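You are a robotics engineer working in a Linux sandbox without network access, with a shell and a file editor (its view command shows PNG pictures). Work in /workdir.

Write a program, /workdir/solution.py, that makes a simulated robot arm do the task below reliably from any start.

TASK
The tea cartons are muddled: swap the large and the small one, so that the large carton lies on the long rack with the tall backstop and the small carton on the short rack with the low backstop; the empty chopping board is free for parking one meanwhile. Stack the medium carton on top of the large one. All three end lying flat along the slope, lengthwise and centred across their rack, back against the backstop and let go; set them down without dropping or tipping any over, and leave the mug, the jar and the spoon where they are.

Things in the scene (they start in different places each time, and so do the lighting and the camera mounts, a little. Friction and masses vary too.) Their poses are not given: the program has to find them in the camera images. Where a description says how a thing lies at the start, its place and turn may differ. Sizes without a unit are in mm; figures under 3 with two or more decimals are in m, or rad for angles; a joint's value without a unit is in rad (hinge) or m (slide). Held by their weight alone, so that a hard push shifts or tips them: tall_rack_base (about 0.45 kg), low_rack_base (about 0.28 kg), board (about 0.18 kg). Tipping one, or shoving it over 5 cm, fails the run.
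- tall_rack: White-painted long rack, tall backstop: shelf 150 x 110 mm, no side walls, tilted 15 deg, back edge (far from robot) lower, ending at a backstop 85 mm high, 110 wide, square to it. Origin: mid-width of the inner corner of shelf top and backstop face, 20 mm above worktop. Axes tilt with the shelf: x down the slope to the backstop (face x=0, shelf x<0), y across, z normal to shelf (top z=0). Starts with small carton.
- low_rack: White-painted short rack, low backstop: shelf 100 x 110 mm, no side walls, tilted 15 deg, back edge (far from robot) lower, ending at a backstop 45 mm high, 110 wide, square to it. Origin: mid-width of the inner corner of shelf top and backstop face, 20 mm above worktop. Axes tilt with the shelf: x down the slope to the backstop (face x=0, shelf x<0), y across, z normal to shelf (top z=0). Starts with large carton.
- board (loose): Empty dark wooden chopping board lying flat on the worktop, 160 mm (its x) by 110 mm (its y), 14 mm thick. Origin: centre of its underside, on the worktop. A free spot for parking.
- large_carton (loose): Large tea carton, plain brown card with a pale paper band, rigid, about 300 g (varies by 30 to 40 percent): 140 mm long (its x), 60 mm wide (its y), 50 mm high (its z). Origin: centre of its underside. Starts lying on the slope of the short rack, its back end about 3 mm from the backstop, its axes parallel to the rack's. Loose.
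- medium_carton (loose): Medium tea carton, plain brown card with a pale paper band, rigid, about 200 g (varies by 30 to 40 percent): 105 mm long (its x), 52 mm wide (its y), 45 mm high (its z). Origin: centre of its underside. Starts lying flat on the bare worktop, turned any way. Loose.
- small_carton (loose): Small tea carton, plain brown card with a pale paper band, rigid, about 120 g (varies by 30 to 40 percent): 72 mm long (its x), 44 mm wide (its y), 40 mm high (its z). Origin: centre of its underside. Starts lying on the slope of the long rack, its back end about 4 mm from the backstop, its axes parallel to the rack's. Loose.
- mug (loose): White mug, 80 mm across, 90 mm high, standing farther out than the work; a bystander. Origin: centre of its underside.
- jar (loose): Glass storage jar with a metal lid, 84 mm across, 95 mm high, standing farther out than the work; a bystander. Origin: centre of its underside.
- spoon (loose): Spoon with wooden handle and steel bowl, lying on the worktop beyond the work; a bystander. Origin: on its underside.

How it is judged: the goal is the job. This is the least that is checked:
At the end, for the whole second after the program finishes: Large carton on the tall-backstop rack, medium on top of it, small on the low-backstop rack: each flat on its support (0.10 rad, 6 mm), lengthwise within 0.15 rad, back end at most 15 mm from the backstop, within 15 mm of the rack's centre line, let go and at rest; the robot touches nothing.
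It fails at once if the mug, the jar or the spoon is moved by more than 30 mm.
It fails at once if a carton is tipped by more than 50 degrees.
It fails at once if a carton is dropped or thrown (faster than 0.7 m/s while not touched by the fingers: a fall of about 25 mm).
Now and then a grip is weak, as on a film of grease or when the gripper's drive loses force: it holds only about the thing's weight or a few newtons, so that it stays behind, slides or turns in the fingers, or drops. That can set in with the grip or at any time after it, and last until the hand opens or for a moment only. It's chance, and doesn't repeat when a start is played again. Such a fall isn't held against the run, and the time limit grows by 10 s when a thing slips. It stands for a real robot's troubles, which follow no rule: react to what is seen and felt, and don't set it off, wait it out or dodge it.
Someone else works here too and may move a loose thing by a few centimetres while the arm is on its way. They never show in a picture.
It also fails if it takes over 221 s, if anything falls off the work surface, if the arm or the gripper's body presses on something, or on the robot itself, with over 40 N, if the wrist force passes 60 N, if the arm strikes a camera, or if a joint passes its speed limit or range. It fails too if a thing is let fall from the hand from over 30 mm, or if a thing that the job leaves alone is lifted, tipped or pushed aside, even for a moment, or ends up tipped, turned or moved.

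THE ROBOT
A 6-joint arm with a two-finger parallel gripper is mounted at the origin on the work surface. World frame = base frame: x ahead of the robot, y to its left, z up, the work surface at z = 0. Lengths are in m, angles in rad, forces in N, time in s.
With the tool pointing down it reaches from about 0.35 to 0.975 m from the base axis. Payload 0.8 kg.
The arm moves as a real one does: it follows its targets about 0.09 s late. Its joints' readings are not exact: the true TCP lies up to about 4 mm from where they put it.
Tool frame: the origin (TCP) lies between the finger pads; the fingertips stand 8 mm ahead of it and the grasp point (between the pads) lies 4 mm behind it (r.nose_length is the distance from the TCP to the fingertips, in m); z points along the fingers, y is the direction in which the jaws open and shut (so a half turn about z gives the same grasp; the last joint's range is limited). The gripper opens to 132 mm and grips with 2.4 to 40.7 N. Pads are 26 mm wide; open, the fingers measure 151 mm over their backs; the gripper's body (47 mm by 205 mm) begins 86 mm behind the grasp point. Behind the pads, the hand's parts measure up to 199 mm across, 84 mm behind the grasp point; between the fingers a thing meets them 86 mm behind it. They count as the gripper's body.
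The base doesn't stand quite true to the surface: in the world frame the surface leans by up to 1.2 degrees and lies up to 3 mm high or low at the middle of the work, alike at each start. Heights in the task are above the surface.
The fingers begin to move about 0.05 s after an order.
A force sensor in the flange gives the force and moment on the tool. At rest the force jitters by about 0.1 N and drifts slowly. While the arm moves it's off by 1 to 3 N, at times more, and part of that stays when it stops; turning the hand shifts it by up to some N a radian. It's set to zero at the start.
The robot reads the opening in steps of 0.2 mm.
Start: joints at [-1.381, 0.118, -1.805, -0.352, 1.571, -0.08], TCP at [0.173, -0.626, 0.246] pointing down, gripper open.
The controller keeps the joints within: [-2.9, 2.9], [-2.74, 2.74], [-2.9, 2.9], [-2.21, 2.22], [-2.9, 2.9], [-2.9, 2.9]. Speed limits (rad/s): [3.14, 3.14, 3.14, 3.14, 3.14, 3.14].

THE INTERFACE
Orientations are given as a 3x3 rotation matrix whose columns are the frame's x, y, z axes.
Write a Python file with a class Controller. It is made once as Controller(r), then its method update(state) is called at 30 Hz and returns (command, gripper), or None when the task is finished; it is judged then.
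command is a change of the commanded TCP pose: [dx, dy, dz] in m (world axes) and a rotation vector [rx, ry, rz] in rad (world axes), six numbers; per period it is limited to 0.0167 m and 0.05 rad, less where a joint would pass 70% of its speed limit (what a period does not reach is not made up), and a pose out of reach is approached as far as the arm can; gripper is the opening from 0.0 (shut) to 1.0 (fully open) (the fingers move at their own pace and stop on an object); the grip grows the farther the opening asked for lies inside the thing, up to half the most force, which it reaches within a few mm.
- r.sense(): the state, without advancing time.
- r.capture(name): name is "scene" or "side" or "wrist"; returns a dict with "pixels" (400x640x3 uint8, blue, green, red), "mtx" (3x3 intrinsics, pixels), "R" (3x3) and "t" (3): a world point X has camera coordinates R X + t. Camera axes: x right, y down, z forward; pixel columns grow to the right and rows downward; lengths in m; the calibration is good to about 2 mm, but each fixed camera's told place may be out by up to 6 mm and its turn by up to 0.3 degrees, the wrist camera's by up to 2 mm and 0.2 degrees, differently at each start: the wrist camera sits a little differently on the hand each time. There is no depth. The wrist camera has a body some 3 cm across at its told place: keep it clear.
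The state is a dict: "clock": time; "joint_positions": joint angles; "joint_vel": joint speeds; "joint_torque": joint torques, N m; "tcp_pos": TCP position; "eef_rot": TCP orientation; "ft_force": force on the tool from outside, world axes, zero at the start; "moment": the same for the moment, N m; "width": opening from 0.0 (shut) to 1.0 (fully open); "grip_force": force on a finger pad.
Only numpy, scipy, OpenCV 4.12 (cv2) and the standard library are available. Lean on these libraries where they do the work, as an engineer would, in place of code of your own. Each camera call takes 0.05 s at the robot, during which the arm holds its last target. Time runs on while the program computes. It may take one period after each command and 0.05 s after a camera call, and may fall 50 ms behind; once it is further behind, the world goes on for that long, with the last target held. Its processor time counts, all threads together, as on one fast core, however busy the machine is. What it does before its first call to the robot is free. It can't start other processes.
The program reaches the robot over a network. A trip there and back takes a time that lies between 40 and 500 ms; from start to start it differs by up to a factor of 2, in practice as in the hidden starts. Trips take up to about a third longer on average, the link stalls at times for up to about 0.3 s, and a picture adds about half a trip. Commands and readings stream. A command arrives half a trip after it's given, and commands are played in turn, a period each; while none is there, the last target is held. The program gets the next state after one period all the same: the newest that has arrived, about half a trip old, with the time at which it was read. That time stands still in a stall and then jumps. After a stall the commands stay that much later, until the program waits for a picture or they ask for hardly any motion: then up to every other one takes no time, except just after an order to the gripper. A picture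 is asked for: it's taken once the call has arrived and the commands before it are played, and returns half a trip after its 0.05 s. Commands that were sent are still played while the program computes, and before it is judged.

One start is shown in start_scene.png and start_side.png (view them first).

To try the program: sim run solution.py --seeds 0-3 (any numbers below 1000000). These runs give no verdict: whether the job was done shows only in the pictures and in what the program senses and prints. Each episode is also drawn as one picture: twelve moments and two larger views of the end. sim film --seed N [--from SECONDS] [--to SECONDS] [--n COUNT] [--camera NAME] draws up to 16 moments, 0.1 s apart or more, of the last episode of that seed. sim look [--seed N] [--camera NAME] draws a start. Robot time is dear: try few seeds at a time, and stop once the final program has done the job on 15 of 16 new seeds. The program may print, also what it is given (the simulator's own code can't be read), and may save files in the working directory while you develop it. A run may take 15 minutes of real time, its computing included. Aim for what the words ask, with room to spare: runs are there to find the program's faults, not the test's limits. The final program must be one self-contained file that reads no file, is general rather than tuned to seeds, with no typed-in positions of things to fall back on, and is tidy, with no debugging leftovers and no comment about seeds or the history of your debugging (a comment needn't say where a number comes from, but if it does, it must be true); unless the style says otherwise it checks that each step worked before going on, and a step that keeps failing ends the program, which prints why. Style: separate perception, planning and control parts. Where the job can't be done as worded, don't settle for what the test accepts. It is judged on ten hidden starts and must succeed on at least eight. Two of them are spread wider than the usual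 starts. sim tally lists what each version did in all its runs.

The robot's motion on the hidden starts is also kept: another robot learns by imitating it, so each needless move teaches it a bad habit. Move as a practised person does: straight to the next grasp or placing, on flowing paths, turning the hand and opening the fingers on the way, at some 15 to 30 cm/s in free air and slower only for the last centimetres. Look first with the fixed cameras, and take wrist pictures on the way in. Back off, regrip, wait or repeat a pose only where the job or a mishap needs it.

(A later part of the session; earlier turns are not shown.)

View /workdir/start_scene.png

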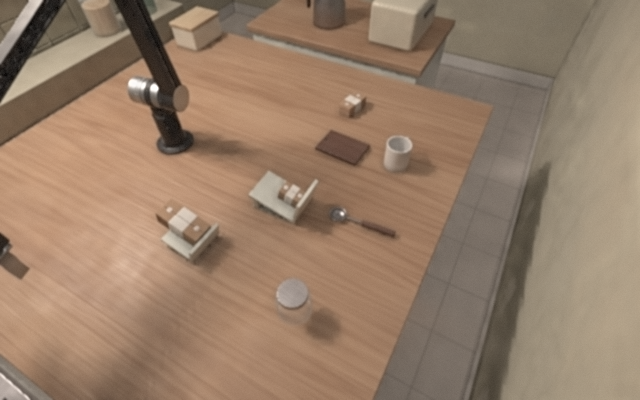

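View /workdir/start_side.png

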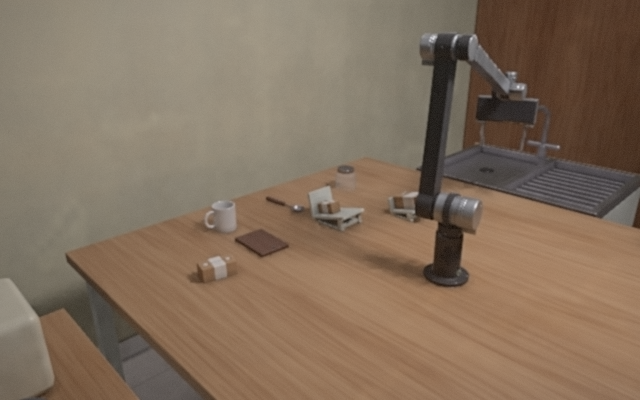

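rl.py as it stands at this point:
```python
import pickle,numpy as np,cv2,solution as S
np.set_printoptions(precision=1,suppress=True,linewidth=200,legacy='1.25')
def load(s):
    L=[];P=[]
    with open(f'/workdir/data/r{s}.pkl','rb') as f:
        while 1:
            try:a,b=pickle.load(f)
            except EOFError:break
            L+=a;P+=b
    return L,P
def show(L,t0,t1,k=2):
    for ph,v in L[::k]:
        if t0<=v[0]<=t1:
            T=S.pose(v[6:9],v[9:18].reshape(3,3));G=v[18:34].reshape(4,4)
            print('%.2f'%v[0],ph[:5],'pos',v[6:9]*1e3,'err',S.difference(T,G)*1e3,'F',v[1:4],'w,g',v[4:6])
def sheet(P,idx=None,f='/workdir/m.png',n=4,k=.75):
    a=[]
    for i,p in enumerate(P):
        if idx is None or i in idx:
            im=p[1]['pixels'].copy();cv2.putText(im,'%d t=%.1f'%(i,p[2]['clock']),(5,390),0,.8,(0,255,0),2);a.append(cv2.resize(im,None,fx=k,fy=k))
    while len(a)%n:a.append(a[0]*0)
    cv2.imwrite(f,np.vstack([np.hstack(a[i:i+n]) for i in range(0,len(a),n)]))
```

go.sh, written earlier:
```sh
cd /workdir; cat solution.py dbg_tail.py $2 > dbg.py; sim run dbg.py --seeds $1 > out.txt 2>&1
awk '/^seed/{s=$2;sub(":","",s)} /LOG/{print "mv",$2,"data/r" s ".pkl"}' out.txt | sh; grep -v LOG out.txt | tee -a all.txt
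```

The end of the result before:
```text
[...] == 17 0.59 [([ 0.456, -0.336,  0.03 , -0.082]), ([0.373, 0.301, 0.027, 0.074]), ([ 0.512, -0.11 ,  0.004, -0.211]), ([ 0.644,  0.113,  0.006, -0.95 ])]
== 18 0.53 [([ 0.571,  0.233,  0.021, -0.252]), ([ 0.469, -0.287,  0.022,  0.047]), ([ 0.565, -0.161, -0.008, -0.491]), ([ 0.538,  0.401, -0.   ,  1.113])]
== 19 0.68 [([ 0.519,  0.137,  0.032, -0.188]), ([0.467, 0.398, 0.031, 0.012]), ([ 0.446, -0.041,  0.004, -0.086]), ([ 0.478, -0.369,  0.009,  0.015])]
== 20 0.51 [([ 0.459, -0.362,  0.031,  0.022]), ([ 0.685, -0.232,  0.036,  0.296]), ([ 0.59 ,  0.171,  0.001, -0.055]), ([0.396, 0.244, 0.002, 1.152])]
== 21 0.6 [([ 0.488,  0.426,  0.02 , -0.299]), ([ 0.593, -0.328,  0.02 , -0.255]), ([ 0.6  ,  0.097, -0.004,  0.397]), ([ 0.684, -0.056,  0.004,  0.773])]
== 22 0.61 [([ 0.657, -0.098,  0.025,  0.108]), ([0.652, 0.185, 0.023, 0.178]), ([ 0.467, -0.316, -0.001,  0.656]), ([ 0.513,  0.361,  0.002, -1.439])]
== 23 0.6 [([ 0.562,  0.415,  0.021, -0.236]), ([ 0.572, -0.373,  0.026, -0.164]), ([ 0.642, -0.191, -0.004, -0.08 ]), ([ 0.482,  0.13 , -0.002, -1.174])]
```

```bash
cd /workdir; sh go.sh 0
```

```text
seed 0: ran (47.26 s, 0.92 s of it while the program computed)
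  peaks (forces smoothed over 0.04 s; joint_speed as a share of its limit): {'wrist_N': 9.22, 'joint_speed': 0.47}
  printed:
      5.1 look_at  small  on tall rack [-42.5  -2.4  -5.    0.3  -1.9  -7.1] sup [ 617.6 -214.9   25.3] -0.276 0.83/1 0.90/1 0.80/5 0.90/1 0.93/1 0.98/1
      7.1 pick     small  grip [ -5.2  -0.1 -24.9  -0.6  98.7  -0.7] w 43.8 F 20.3 1.00/1
     10.8 carry    small  grip [  0.2   0.1 -20.    3.4  33.2   1.5] w 43.8 F 20.3 sup [498.9 315.3   4. ] -0.708 1.00/1 0.81/1
     12.5 set_down small  dF [-1.1 -0.4  2.2] 
     13.3 release  small  on board [  1.7   3.   14.1  -1.8   4.6 662. ] sup [498.9 315.3   4. ] -0.708 1.00/1
     15.8 look_at  large  on low rack [-74.4   3.7   0.3   0.5   1.   -1.8] sup [643.4  91.2  23.3] 0.142 0.99/1 1.00/1
     17.8 pick     large  grip [ -1.9   0.2 -26.9   0.8  15.2  -3.3] w 59.7 F 20.3 1.00/1
     20.6 carry    large  grip [ -1.2   0.  -26.7  -4.6   1.1  -4. ] w 59.7 F 20.3 sup [ 615.6 -214.8   23.4] -0.284 0.99/1 0.96/1
     22.4 set_down large  dF [-2.6  1.1  4.9] 
     23.3 release  large  on tall rack [-72.    0.1   0.1  -1.    9.4 -12.4] sup [ 622.  -216.2   24.2] -0.265 0.86/9 1.00/1
     26.9 look_at  small  on board [  1.7   3.3  15.2   0.2   1.7 660.3] sup [498.9 315.3   4. ] -0.708 1.00/1
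     28.9 pick     small  grip [ -2.1   0.1 -22.    2.   25.1   0.5] w 43.8 F 20.3 1.00/1
     31.6 carry    small  grip [ -3.8  -0.1 -24.3  -0.9  29.3  -2.6] w 43.8 F 20.3 sup [636.1  90.2  23.1] 0.168 1.00/1 0.85/9
     33.1 set_down small  dF [-1.6 -0.2  2.8] 
     33.9 release  small  on low rack [-37.2  -0.4  -0.   -0.    4.1 -12.1] sup [641.   90.7  23.8] 0.177 0.84/9 0.99/1
     37.5 look_at  medium on worktop [ 538.1 -442.5    1.8   -1.4    2.9  395.6] sup [0. 0. 4.] -0.000 1.00/1
     39.5 pick     medium grip [ -0.6  -0.1 -24.4  -1.9  -0.9   1.3] w 51.8 F 20.3 1.00/1
     42.2 carry    medium grip [ -3.   -0.2 -26.4  -2.6  25.8  -1.8] w 51.8 F 20.3 sup [ 621.6 -216.    24.4] -0.262 1.00/1 0.98/1
     43.6 set_down medium dF [-3.8  0.9  2.6] 
     44.4 release  medium on large carton [-55.3  -0.8  47.2  -2.1  10.2  -4.5] sup [ 626.2 -217.8   25.5] -0.261 0.85/9 1.00/1
     45.5 withdraw         
    Done: all three cartons lie in their places.
seed 0 drawn, picture: /workdir/pics/film_26_0.png
1 run
```

```bash
cd /workdir; python3 - <<'E'
from rl import *
L,P=load(0);sheet(P,range(2,18));show(L,9.5,13.4);print();show(L,15.8,23.4,3)
E
```

View /workdir/m.png

View /workdir/pics/film_26_0.png

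```text
9.53 carry pos [523.6 139.3 168.7] err [  22.9 -143.2    8.3   -5.9   89.9  -61.5] F [-7.6 -3.2 -3.4] w,g [43.8 20.3]
9.61 carry pos [520.1 159.6 169.1] err [  21.6 -136.6   18.3   -5.3   77.3  -53.4] F [-6.9 -3.6 -2.1] w,g [43.8 20.3]
9.68 carry pos [517.3 177.7 170.8] err [  20.5 -128.8   33.    -5.1   62.6  -45.4] F [-7.8 -4.  -2.5] w,g [43.8 20.3]
9.73 carry pos [515.5 193.9 172.6] err [  19.8 -119.5   50.5   -3.8   48.   -38.1] F [-7.8 -3.1 -3.1] w,g [43.8 20.3]
9.80 carry pos [511.7 212.4 172.3] err [  16.6 -104.5   65.8   -1.4   37.3  -30.2] F [-7.6 -3.  -2.2] w,g [43.8 20.3]
9.87 carry pos [505.9 230.6 169. ] err [ 11.  -87.4  75.5   0.2  34.6 -22.7] F [-8.7 -3.5 -3.7] w,g [43.8 20.3]
9.87 carry pos [505.9 230.6 169. ] err [ 11.  -87.7  85.7   0.2  34.6 -22.7] F [-8.7 -3.5 -3.7] w,g [43.8 20.3]
9.93 carry pos [500.7 248.5 165.1] err [  5.8 -69.9  89.   -0.9  30.8 -15.8] F [-9.5 -2.9 -4.2] w,g [43.8 20.3]
10.00 carry pos [497.5 266.5 161.4] err [  2.6 -51.9  89.3  -1.3  22.7  -9.1] F [-8.4 -2.3 -3.7] w,g [43.8 20.3]
10.12 carry pos [494.1 293.3 148.9] err [ -0.8 -25.1  78.7   2.   11.6  -2.2] F [-7.1 -2.8 -3.7] w,g [43.8 20.3]
10.21 carry pos [492.5 307.3 131.5] err [ -2.4 -11.1  61.6   2.5  10.1  -0.1] F [-9.6 -2.3 -3.9] w,g [43.8 20.3]
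10.88 set_d pos [498.1 314.4  71.6] err [ 3.2 -4.   1.9  1.3 -1.1 -8.4] F [-8.5 -3.  -3.3] w,g [43.8 20.3]
10.94 set_d pos [498.5 313.3  71.1] err [ 3.2 -4.8  3.2 -3.3 -3.8 -8.8] F [-7.9 -3.5 -4. ] w,g [43.8 20.3]
11.06 set_d pos [496.7 315.9  70.6] err [ 0.7 -1.5  7.   1.6 -6.7 -4.8] F [-7.9 -3.2 -3.3] w,g [43.8 20.3]
11.15 set_d pos [495.6 317.3  70.5] err [ -1.1   0.7  12.5   1.  -19.9  -0.7] F [-8.5 -3.5 -4. ] w,g [43.8 20.3]
11.22 set_d pos [495.  318.2  70.4] err [ -2.2   2.1  17.4   4.  -32.1   1. ] F [-8.7 -2.9 -4.4] w,g [43.8 20.3]
11.27 set_d pos [495.  318.1  70.3] err [ -2.6   2.4  21.3   3.9 -42.9   1.7] F [-8.6 -3.5 -3.7] w,g [43.8 20.3]
11.33 set_d pos [495.  318.3  70.3] err [ -2.8   2.7  24.4   5.1 -49.8   2. ] F [-8.8 -3.4 -3.9] w,g [43.8 20.3]
11.41 set_d pos [495.1 318.4  70.2] err [ -2.9   3.   26.7   6.  -54.5   2.5] F [-8.4 -3.4 -3.9] w,g [43.8 20.3]
11.47 set_d pos [495.5 318.5  69.4] err [ -2.5   3.2  27.8   5.9 -57.9   3.4] F [-8.2 -3.3 -3.9] w,g [43.8 20.3]
11.54 set_d pos [495.3 318.5  65.8] err [ -2.7   3.1  25.7   4.7 -55.    4.9] F [-7.7 -3.5 -3.1] w,g [43.8 20.3]
11.61 set_d pos [493.1 317.8  58.5] err [ -4.9   2.5  19.6   3.5 -41.1   6.3] F [-8.8 -3.2 -3.1] w,g [43.8 20.3]
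11.68 set_d pos [490.8 315.8  50.5] err [ -7.2   0.5  12.4  -2.  -23.3   6.4] F [-8.8 -4.2 -3.5] w,g [43.8 20.3]
11.73 set_d pos [490.9 314.8  46.1] err [ -7.1  -0.5   8.1  -3.6 -12.3   5.2] F [-8.2 -3.9 -3.8] w,g [43.8 20.3]
11.80 set_d pos [493.7 314.6  44.5] err [-4.3 -0.7  6.5 -2.4 -8.3  3.2] F [-8.1 -3.  -3.3] w,g [43.8 20.3]
11.88 set_d pos [496.8 314.2  43.6] err [-1.2 -1.2  6.  -0.8 -6.   0.2] F [-8.2 -3.5 -3.1] w,g [43.8 20.3]
11.94 set_d pos [498.3 312.7  42. ] err [ 0.3 -2.7  4.8 -7.4 -6.4 -0.6] F [-7.8 -3.1 -3.3] w,g [43.8 20.3]
12.02 set_d pos [498.4 312.3  40.1] err [ 0.4 -3.   3.3 -8.2 -3.1 -1.1] F [-8.4 -4.  -3.7] w,g [43.8 20.3]
12.08 set_d pos [497.9 313.1  38.7] err [-0.1 -2.2  2.4 -5.6  0.6 -0.7] F [-8.2 -3.2 -3. ] w,g [43.8 20.3]
12.15 set_d pos [497.1 314.6  37.9] err [-0.9 -0.7  2.   1.2  4.6 -0.5] F [-7.9 -3.4 -3. ] w,g [43.8 20.3]
12.22 set_d pos [497.4 315.4  38.1] err [-0.6  0.1  2.5  3.7  3.9  5.7] F [-8.5 -3.1 -3. ] w,g [43.8 20.3]
12.26 set_d pos [497.7 315.5  38.1] err [-0.3  0.2  3.   4.1  3.3  5.3] F [-8.5 -2.6 -3. ] w,g [43.8 20.3]
12.32 set_d pos [498.  315.3  38. ] err [-0.  -0.   3.2  3.1  2.4  3.7] F [-9.3 -3.2 -1.8] w,g [43.8 20.3]
12.38 set_d pos [498.2 315.4  38. ] err [0.2 0.1 3.7 2.9 1.3 3. ] F [-9.2 -3.  -1.8] w,g [43.8 20.3]
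12.45 set_d pos [498.4 315.4  38. ] err [0.4 0.1 4.  3.2 0.8 2. ] F [-9.6 -3.5 -1. ] w,g [43.8 20.3]
12.54 relea pos [498.8 315.5  38. ] err [ 0.8  0.2  4.2  3.3 -0.6  1.3] F [-9.6 -3.7  0.4] w,g [43.8 20.3]
12.61 relea pos [499.1 315.6  38. ] err [ 1.1  0.3  4.2  3.3 -1.6  1.1] F [-10.1  -3.8   1.6] w,g [43.8 20.3]
12.68 relea pos [499.4 315.8  37.9] err [ 1.3  0.5  4.1  3.  -2.8  2.4] F [-10.8  -4.4   2.8] w,g [43.8 20.3]
13.38 look_ pos [500.4 315.5  35.4] err [ 2.3  0.2  1.6  1.6 -4.2 -0.3] F [-7.8 -2.5 -1.3] w,g [64.  0.]

15.98 pick pos [573.2  91.2 138.1] err [-0.4  0.7  1.   2.   0.7  0.1] F [-9.2 -4.3  0.3] w,g [84.  0.]
16.06 pick pos [573.4  90.8 138.1] err [-2.   2.1  6.3  1.4  0.1  1.8] F [-9.  -4.7  0.4] w,g [84.  0.]
16.17 pick pos [573.4  90.6 138.1] err [-4.1  4.2 18.5  0.8 -1.8 11.4] F [-9.2 -4.6  0.4] w,g [84.  0.]
16.27 pick pos [573.5  90.5 138.1] err [-4.9  4.8 35.6  0.5 -5.2 28.5] F [-9.2 -4.8  0.6] w,g [84.  0.]
16.37 pick pos [573.8  90.3 137.9] err [-4.6  4.7 49.6  0.3 -7.5 37.9] F [-9.5 -4.9  0.7] w,g [84.  0.]
16.47 pick pos [575.5  89.7 135.9] err [-2.9  4.1 57.2  0.2 -9.7 38.9] F [-9.3 -4.8  1. ] w,g [84.  0.]
16.59 pick pos [576.8  87.6 129. ] err [-1.5  1.9 56.8 -1.2 -6.3 36. ] F [-10.7  -5.    0. ] w,g [84.  0.]
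16.69 pick pos [584.   86.5 122.5] err [  5.6   0.9  54.6  -1.5 -18.8  26.3] F [-9.7 -4.2  1.5] w,g [84.  0.]
16.79 pick pos [582.9  84.9 104.7] err [ 4.6 -0.7 38.1 -0.7 -9.1  9.8] F [-9.  -4.5 -0.2] w,g [84.  0.]
16.89 pick pos [581.9  83.1  89.8] err [ 3.5 -2.5 23.3 -5.9 -4.9  3. ] F [-8.1 -5.   0.3] w,g [84.  0.]
16.96 pick pos [581.7  84.   83.2] err [ 3.3 -1.7 16.6 -2.5 -4.9  0.6] F [-9.3 -5.1  0.4] w,g [84.  0.]
17.05 pick pos [580.3  85.2  75.6] err [ 2.  -0.4  9.   1.7 -2.2 -0.7] F [-8.7 -4.6  0.8] w,g [84.  0.]
17.83 carry pos [579.4  85.2  67.6] err [ 1.1 -0.4  1.   2.2 -2.2 -2. ] F [-8.9 -4.3  0.6] w,g [59.7 20.3]
17.93 carry pos [579.4  85.2  67.6] err [ 1.1 -0.4 -1.1  2.2 -2.3 -2. ] F [-8.6 -4.3  1.1] w,g [59.7 20.3]
17.96 carry pos [579.4  85.2  67.6] err [ 1.1 -0.4 -8.   2.1 -2.3 -2. ] F [-8.6 -4.4  0.9] w,g [59.7 20.3]
18.06 carry pos [579.4  85.2  67.7] err [  1.1  -0.4 -20.3   1.6  -2.4  -1.8] F [-8.5 -4.4  1.1] w,g [59.7 20.3]
18.22 carry pos [579.4  85.3  67.7] err [  1.1   0.  -39.2   1.   -2.5  -1.7] F [-8.1 -4.4  1.1] w,g [59.7 20.3]
18.32 carry pos [579.2  85.2  67.7] err [  1.2   4.2 -63.9  -0.2  -1.2  -4.8] F [-7.2 -4.6  1.1] w,g [59.7 20.3]
18.37 carry pos [579.   85.1  67.7] err [  1.9  15.5 -86.6  -0.7   0.3   2.2] F [-7.3 -4.6  1.8] w,g [59.7 20.3]
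18.47 carry pos [576.8  84.5  67.8] err [   1.1   33.6 -102.    -0.7    9.5   30.9] F [-6.1 -3.8 -0.2] w,g [59.7 20.3]
18.60 carry pos [566.6  82.6  73. ] err [  -7.2   56.4 -104.8   -6.3   39.1   66.7] F [-10.6  -4.3  -4.1] w,g [59.7 20.3]
18.71 carry pos [568.2  82.6  92.2] err [ -3.6  82.4 -87.6  -5.6  38.1 110.8] F [-8.4 -4.2 -2.4] w,g [59.7 20.3]
18.82 carry pos [569.1  81.9 120.3] err [ -0.7 107.5 -59.5  -2.9  38.1 164.6] F [-9.2 -2.8 -2.2] w,g [59.7 20.3]
18.92 carry pos [568.8  80.  141.8] err [  0.9 131.  -38.    3.7  37.7 220.3] F [-8.6 -2.3 -1.4] w,g [59.7 20.3]
19.02 carry pos [568.9  60.7 159.2] err [  3.  137.2 -20.6  -2.1  37.8 255.4] F [-8.5 -5.1 -2. ] w,g [59.7 20.3]
19.07 carry pos [568.2  44.1 165.3] err [  4.3 146.4 -14.5  -9.1  41.6 286.1] F [-9.4 -4.7 -2.3] w,g [59.7 20.3]
19.18 carry pos [567.4  19.7 171.2] err [  5.5 148.1  -7.9  -1.8  41.2 287. ] F [-9.8 -3.6 -2. ] w,g [59.7 20.3]
19.32 carry pos [568.2 -18.  176.6] err [  8.3 136.4   2.9  -0.1  31.6 250.9] F [-8.4 -4.1 -2.3] w,g [59.7 20.3]
19.43 carry pos [565.6 -43.9 175.6] err [  7.4 132.   14.4   2.6  32.  216.7] F [-8.4 -2.8 -3. ] w,g [59.7 20.3]
19.53 carry pos [563.9 -71.6 175.7] err [  6.8 118.1  33.5   3.7  26.9 165.2] F [-8.1 -2.6 -2.3] w,g [59.7 20.3]
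19.60 carry pos [562.5 -88.9 176.3] err [  5.8 106.8  52.7   1.3  23.5 133.3] F [-7.2 -2.2 -3. ] w,g [59.7 20.3]
19.68 carry pos [ 559.8 -107.9  176.4] err [ 3.3 89.5 66.   1.5 20.7 98.7] F [-8.4 -1.8 -3. ] w,g [59.7 20.3]
19.82 carry pos [ 556.3 -146.1  170.3] err [-0.2 51.6 66.5  0.9 14.7 42.6] F [-8.1 -2.2 -2.4] w,g [59.7 20.3]
19.91 carry pos [ 555.2 -166.9  161.7] err [-1.4 30.8 59.2  0.7 12.  20.5] F [-8.1 -2.2 -2.2] w,g [59.7 20.3]
20.66 set_d pos [ 556.9 -198.   103.5] err [ 0.4 -0.3  1.3 -0.8  0.1  0.4] F [-7.  -1.6 -2.8] w,g [59.7 20.3]
20.75 set_d pos [ 557.  -198.4  103.4] err [ 0.1 -0.5  4.9 -1.6 -1.6  0.4] F [-7.1 -1.6 -2.3] w,g [59.7 20.3]
20.85 set_d pos [ 556.9 -198.4  103.3] err [-0.6 -0.4 13.7 -5.6 -9.3  2.8] F [-7.3 -1.7 -2.1] w,g [59.7 20.3]
20.93 set_d pos [ 556.9 -198.4  103.2] err [ -1.1  -0.2  21.6 -10.7 -18.7   6. ] F [-7.5 -1.5 -2.6] w,g [59.7 20.3]
20.99 set_d pos [ 557.  -198.5  103.2] err [ -1.2  -0.3  27.1 -14.1 -24.8   8. ] F [-7.4 -1.6 -2.3] w,g [59.7 20.3]
21.09 set_d pos [ 557.  -198.5  102.7] err [ -1.3  -0.2  30.3 -15.8 -27.9   9. ] F [-7.2 -1.8 -2. ] w,g [59.7 20.3]
21.24 set_d pos [ 557.7 -198.6   97.6] err [ -0.6  -0.4  27.7 -15.3 -27.    9.5] F [-6.9 -2.  -1.4] w,g [59.7 20.3]
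21.36 set_d pos [ 556.4 -197.6   85.8] err [ -2.    0.6  17.5  -7.4 -12.8   6.7] F [-7.3 -1.6 -1.4] w,g [59.7 20.3]
21.42 set_d pos [ 554.8 -197.    79.5] err [-3.6  1.3 11.8 -2.2 -3.1  4.6] F [-7.5 -0.8 -2.6] w,g [59.7 20.3]
21.52 set_d pos [ 555.4 -197.5   73.9] err [-2.9  0.8  6.4 -0.5  0.7  2.2] F [-7.2 -1.9 -2.2] w,g [59.7 20.3]
21.66 set_d pos [ 554.8 -197.1   68.4] err [-3.6  1.2  1.5  3.   6.4  0.8] F [-8.5 -0.9 -1.4] w,g [59.7 20.3]
21.76 set_d pos [ 556.9 -198.1   68.2] err [-1.5  0.1  1.9  1.6  2.2  3.1] F [-6.9 -1.2 -1.7] w,g [59.7 20.3]
21.82 set_d pos [ 557.1 -198.2   67.5] err [-1.2  0.   1.8  1.9  2.2  3.1] F [-7.4 -1.5 -1. ] w,g [59.7 20.3]
21.86 set_d pos [ 557.3 -198.2   67.6] err [-1.   0.   2.5  1.9  1.9  2.4] F [-7.7 -1.7 -1.1] w,g [59.7 20.3]
21.96 set_d pos [ 557.6 -197.9   67.4] err [-0.7  0.4  2.9  0.9  2.4 -3.2] F [-8.6 -0.7 -0.8] w,g [59.7 20.3]
22.12 set_d pos [ 558.5 -198.1   67.3] err [ 0.2  0.2  3.4 -0.2  0.6 -3. ] F [-9.2 -1.   0.4] w,g [59.7 20.3]
22.15 set_d pos [ 558.6 -198.1   67.3] err [ 0.3  0.1  4.  -0.4  0.4 -2.7] F [-9.5 -0.8  0.5] w,g [59.7 20.3]
22.34 set_d pos [ 559.6 -198.6   67.3] err [ 1.3 -0.4  4.6 -0.8 -2.2 -0.4] F [-9.6 -0.4  2.7] w,g [59.7 20.3]
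22.45 relea pos [ 560.1 -198.8   67.2] err [ 1.8 -0.6  4.7 -0.2 -3.8  0.4] F [-9.9 -0.1  4.3] w,g [59.7 20.3]
22.56 relea pos [ 560.3 -198.9   67.2] err [ 2.  -0.7  4.7 -0.3 -4.2  0.8] F [-10.1  -0.5   5. ] w,g [59.7 20.3]
```

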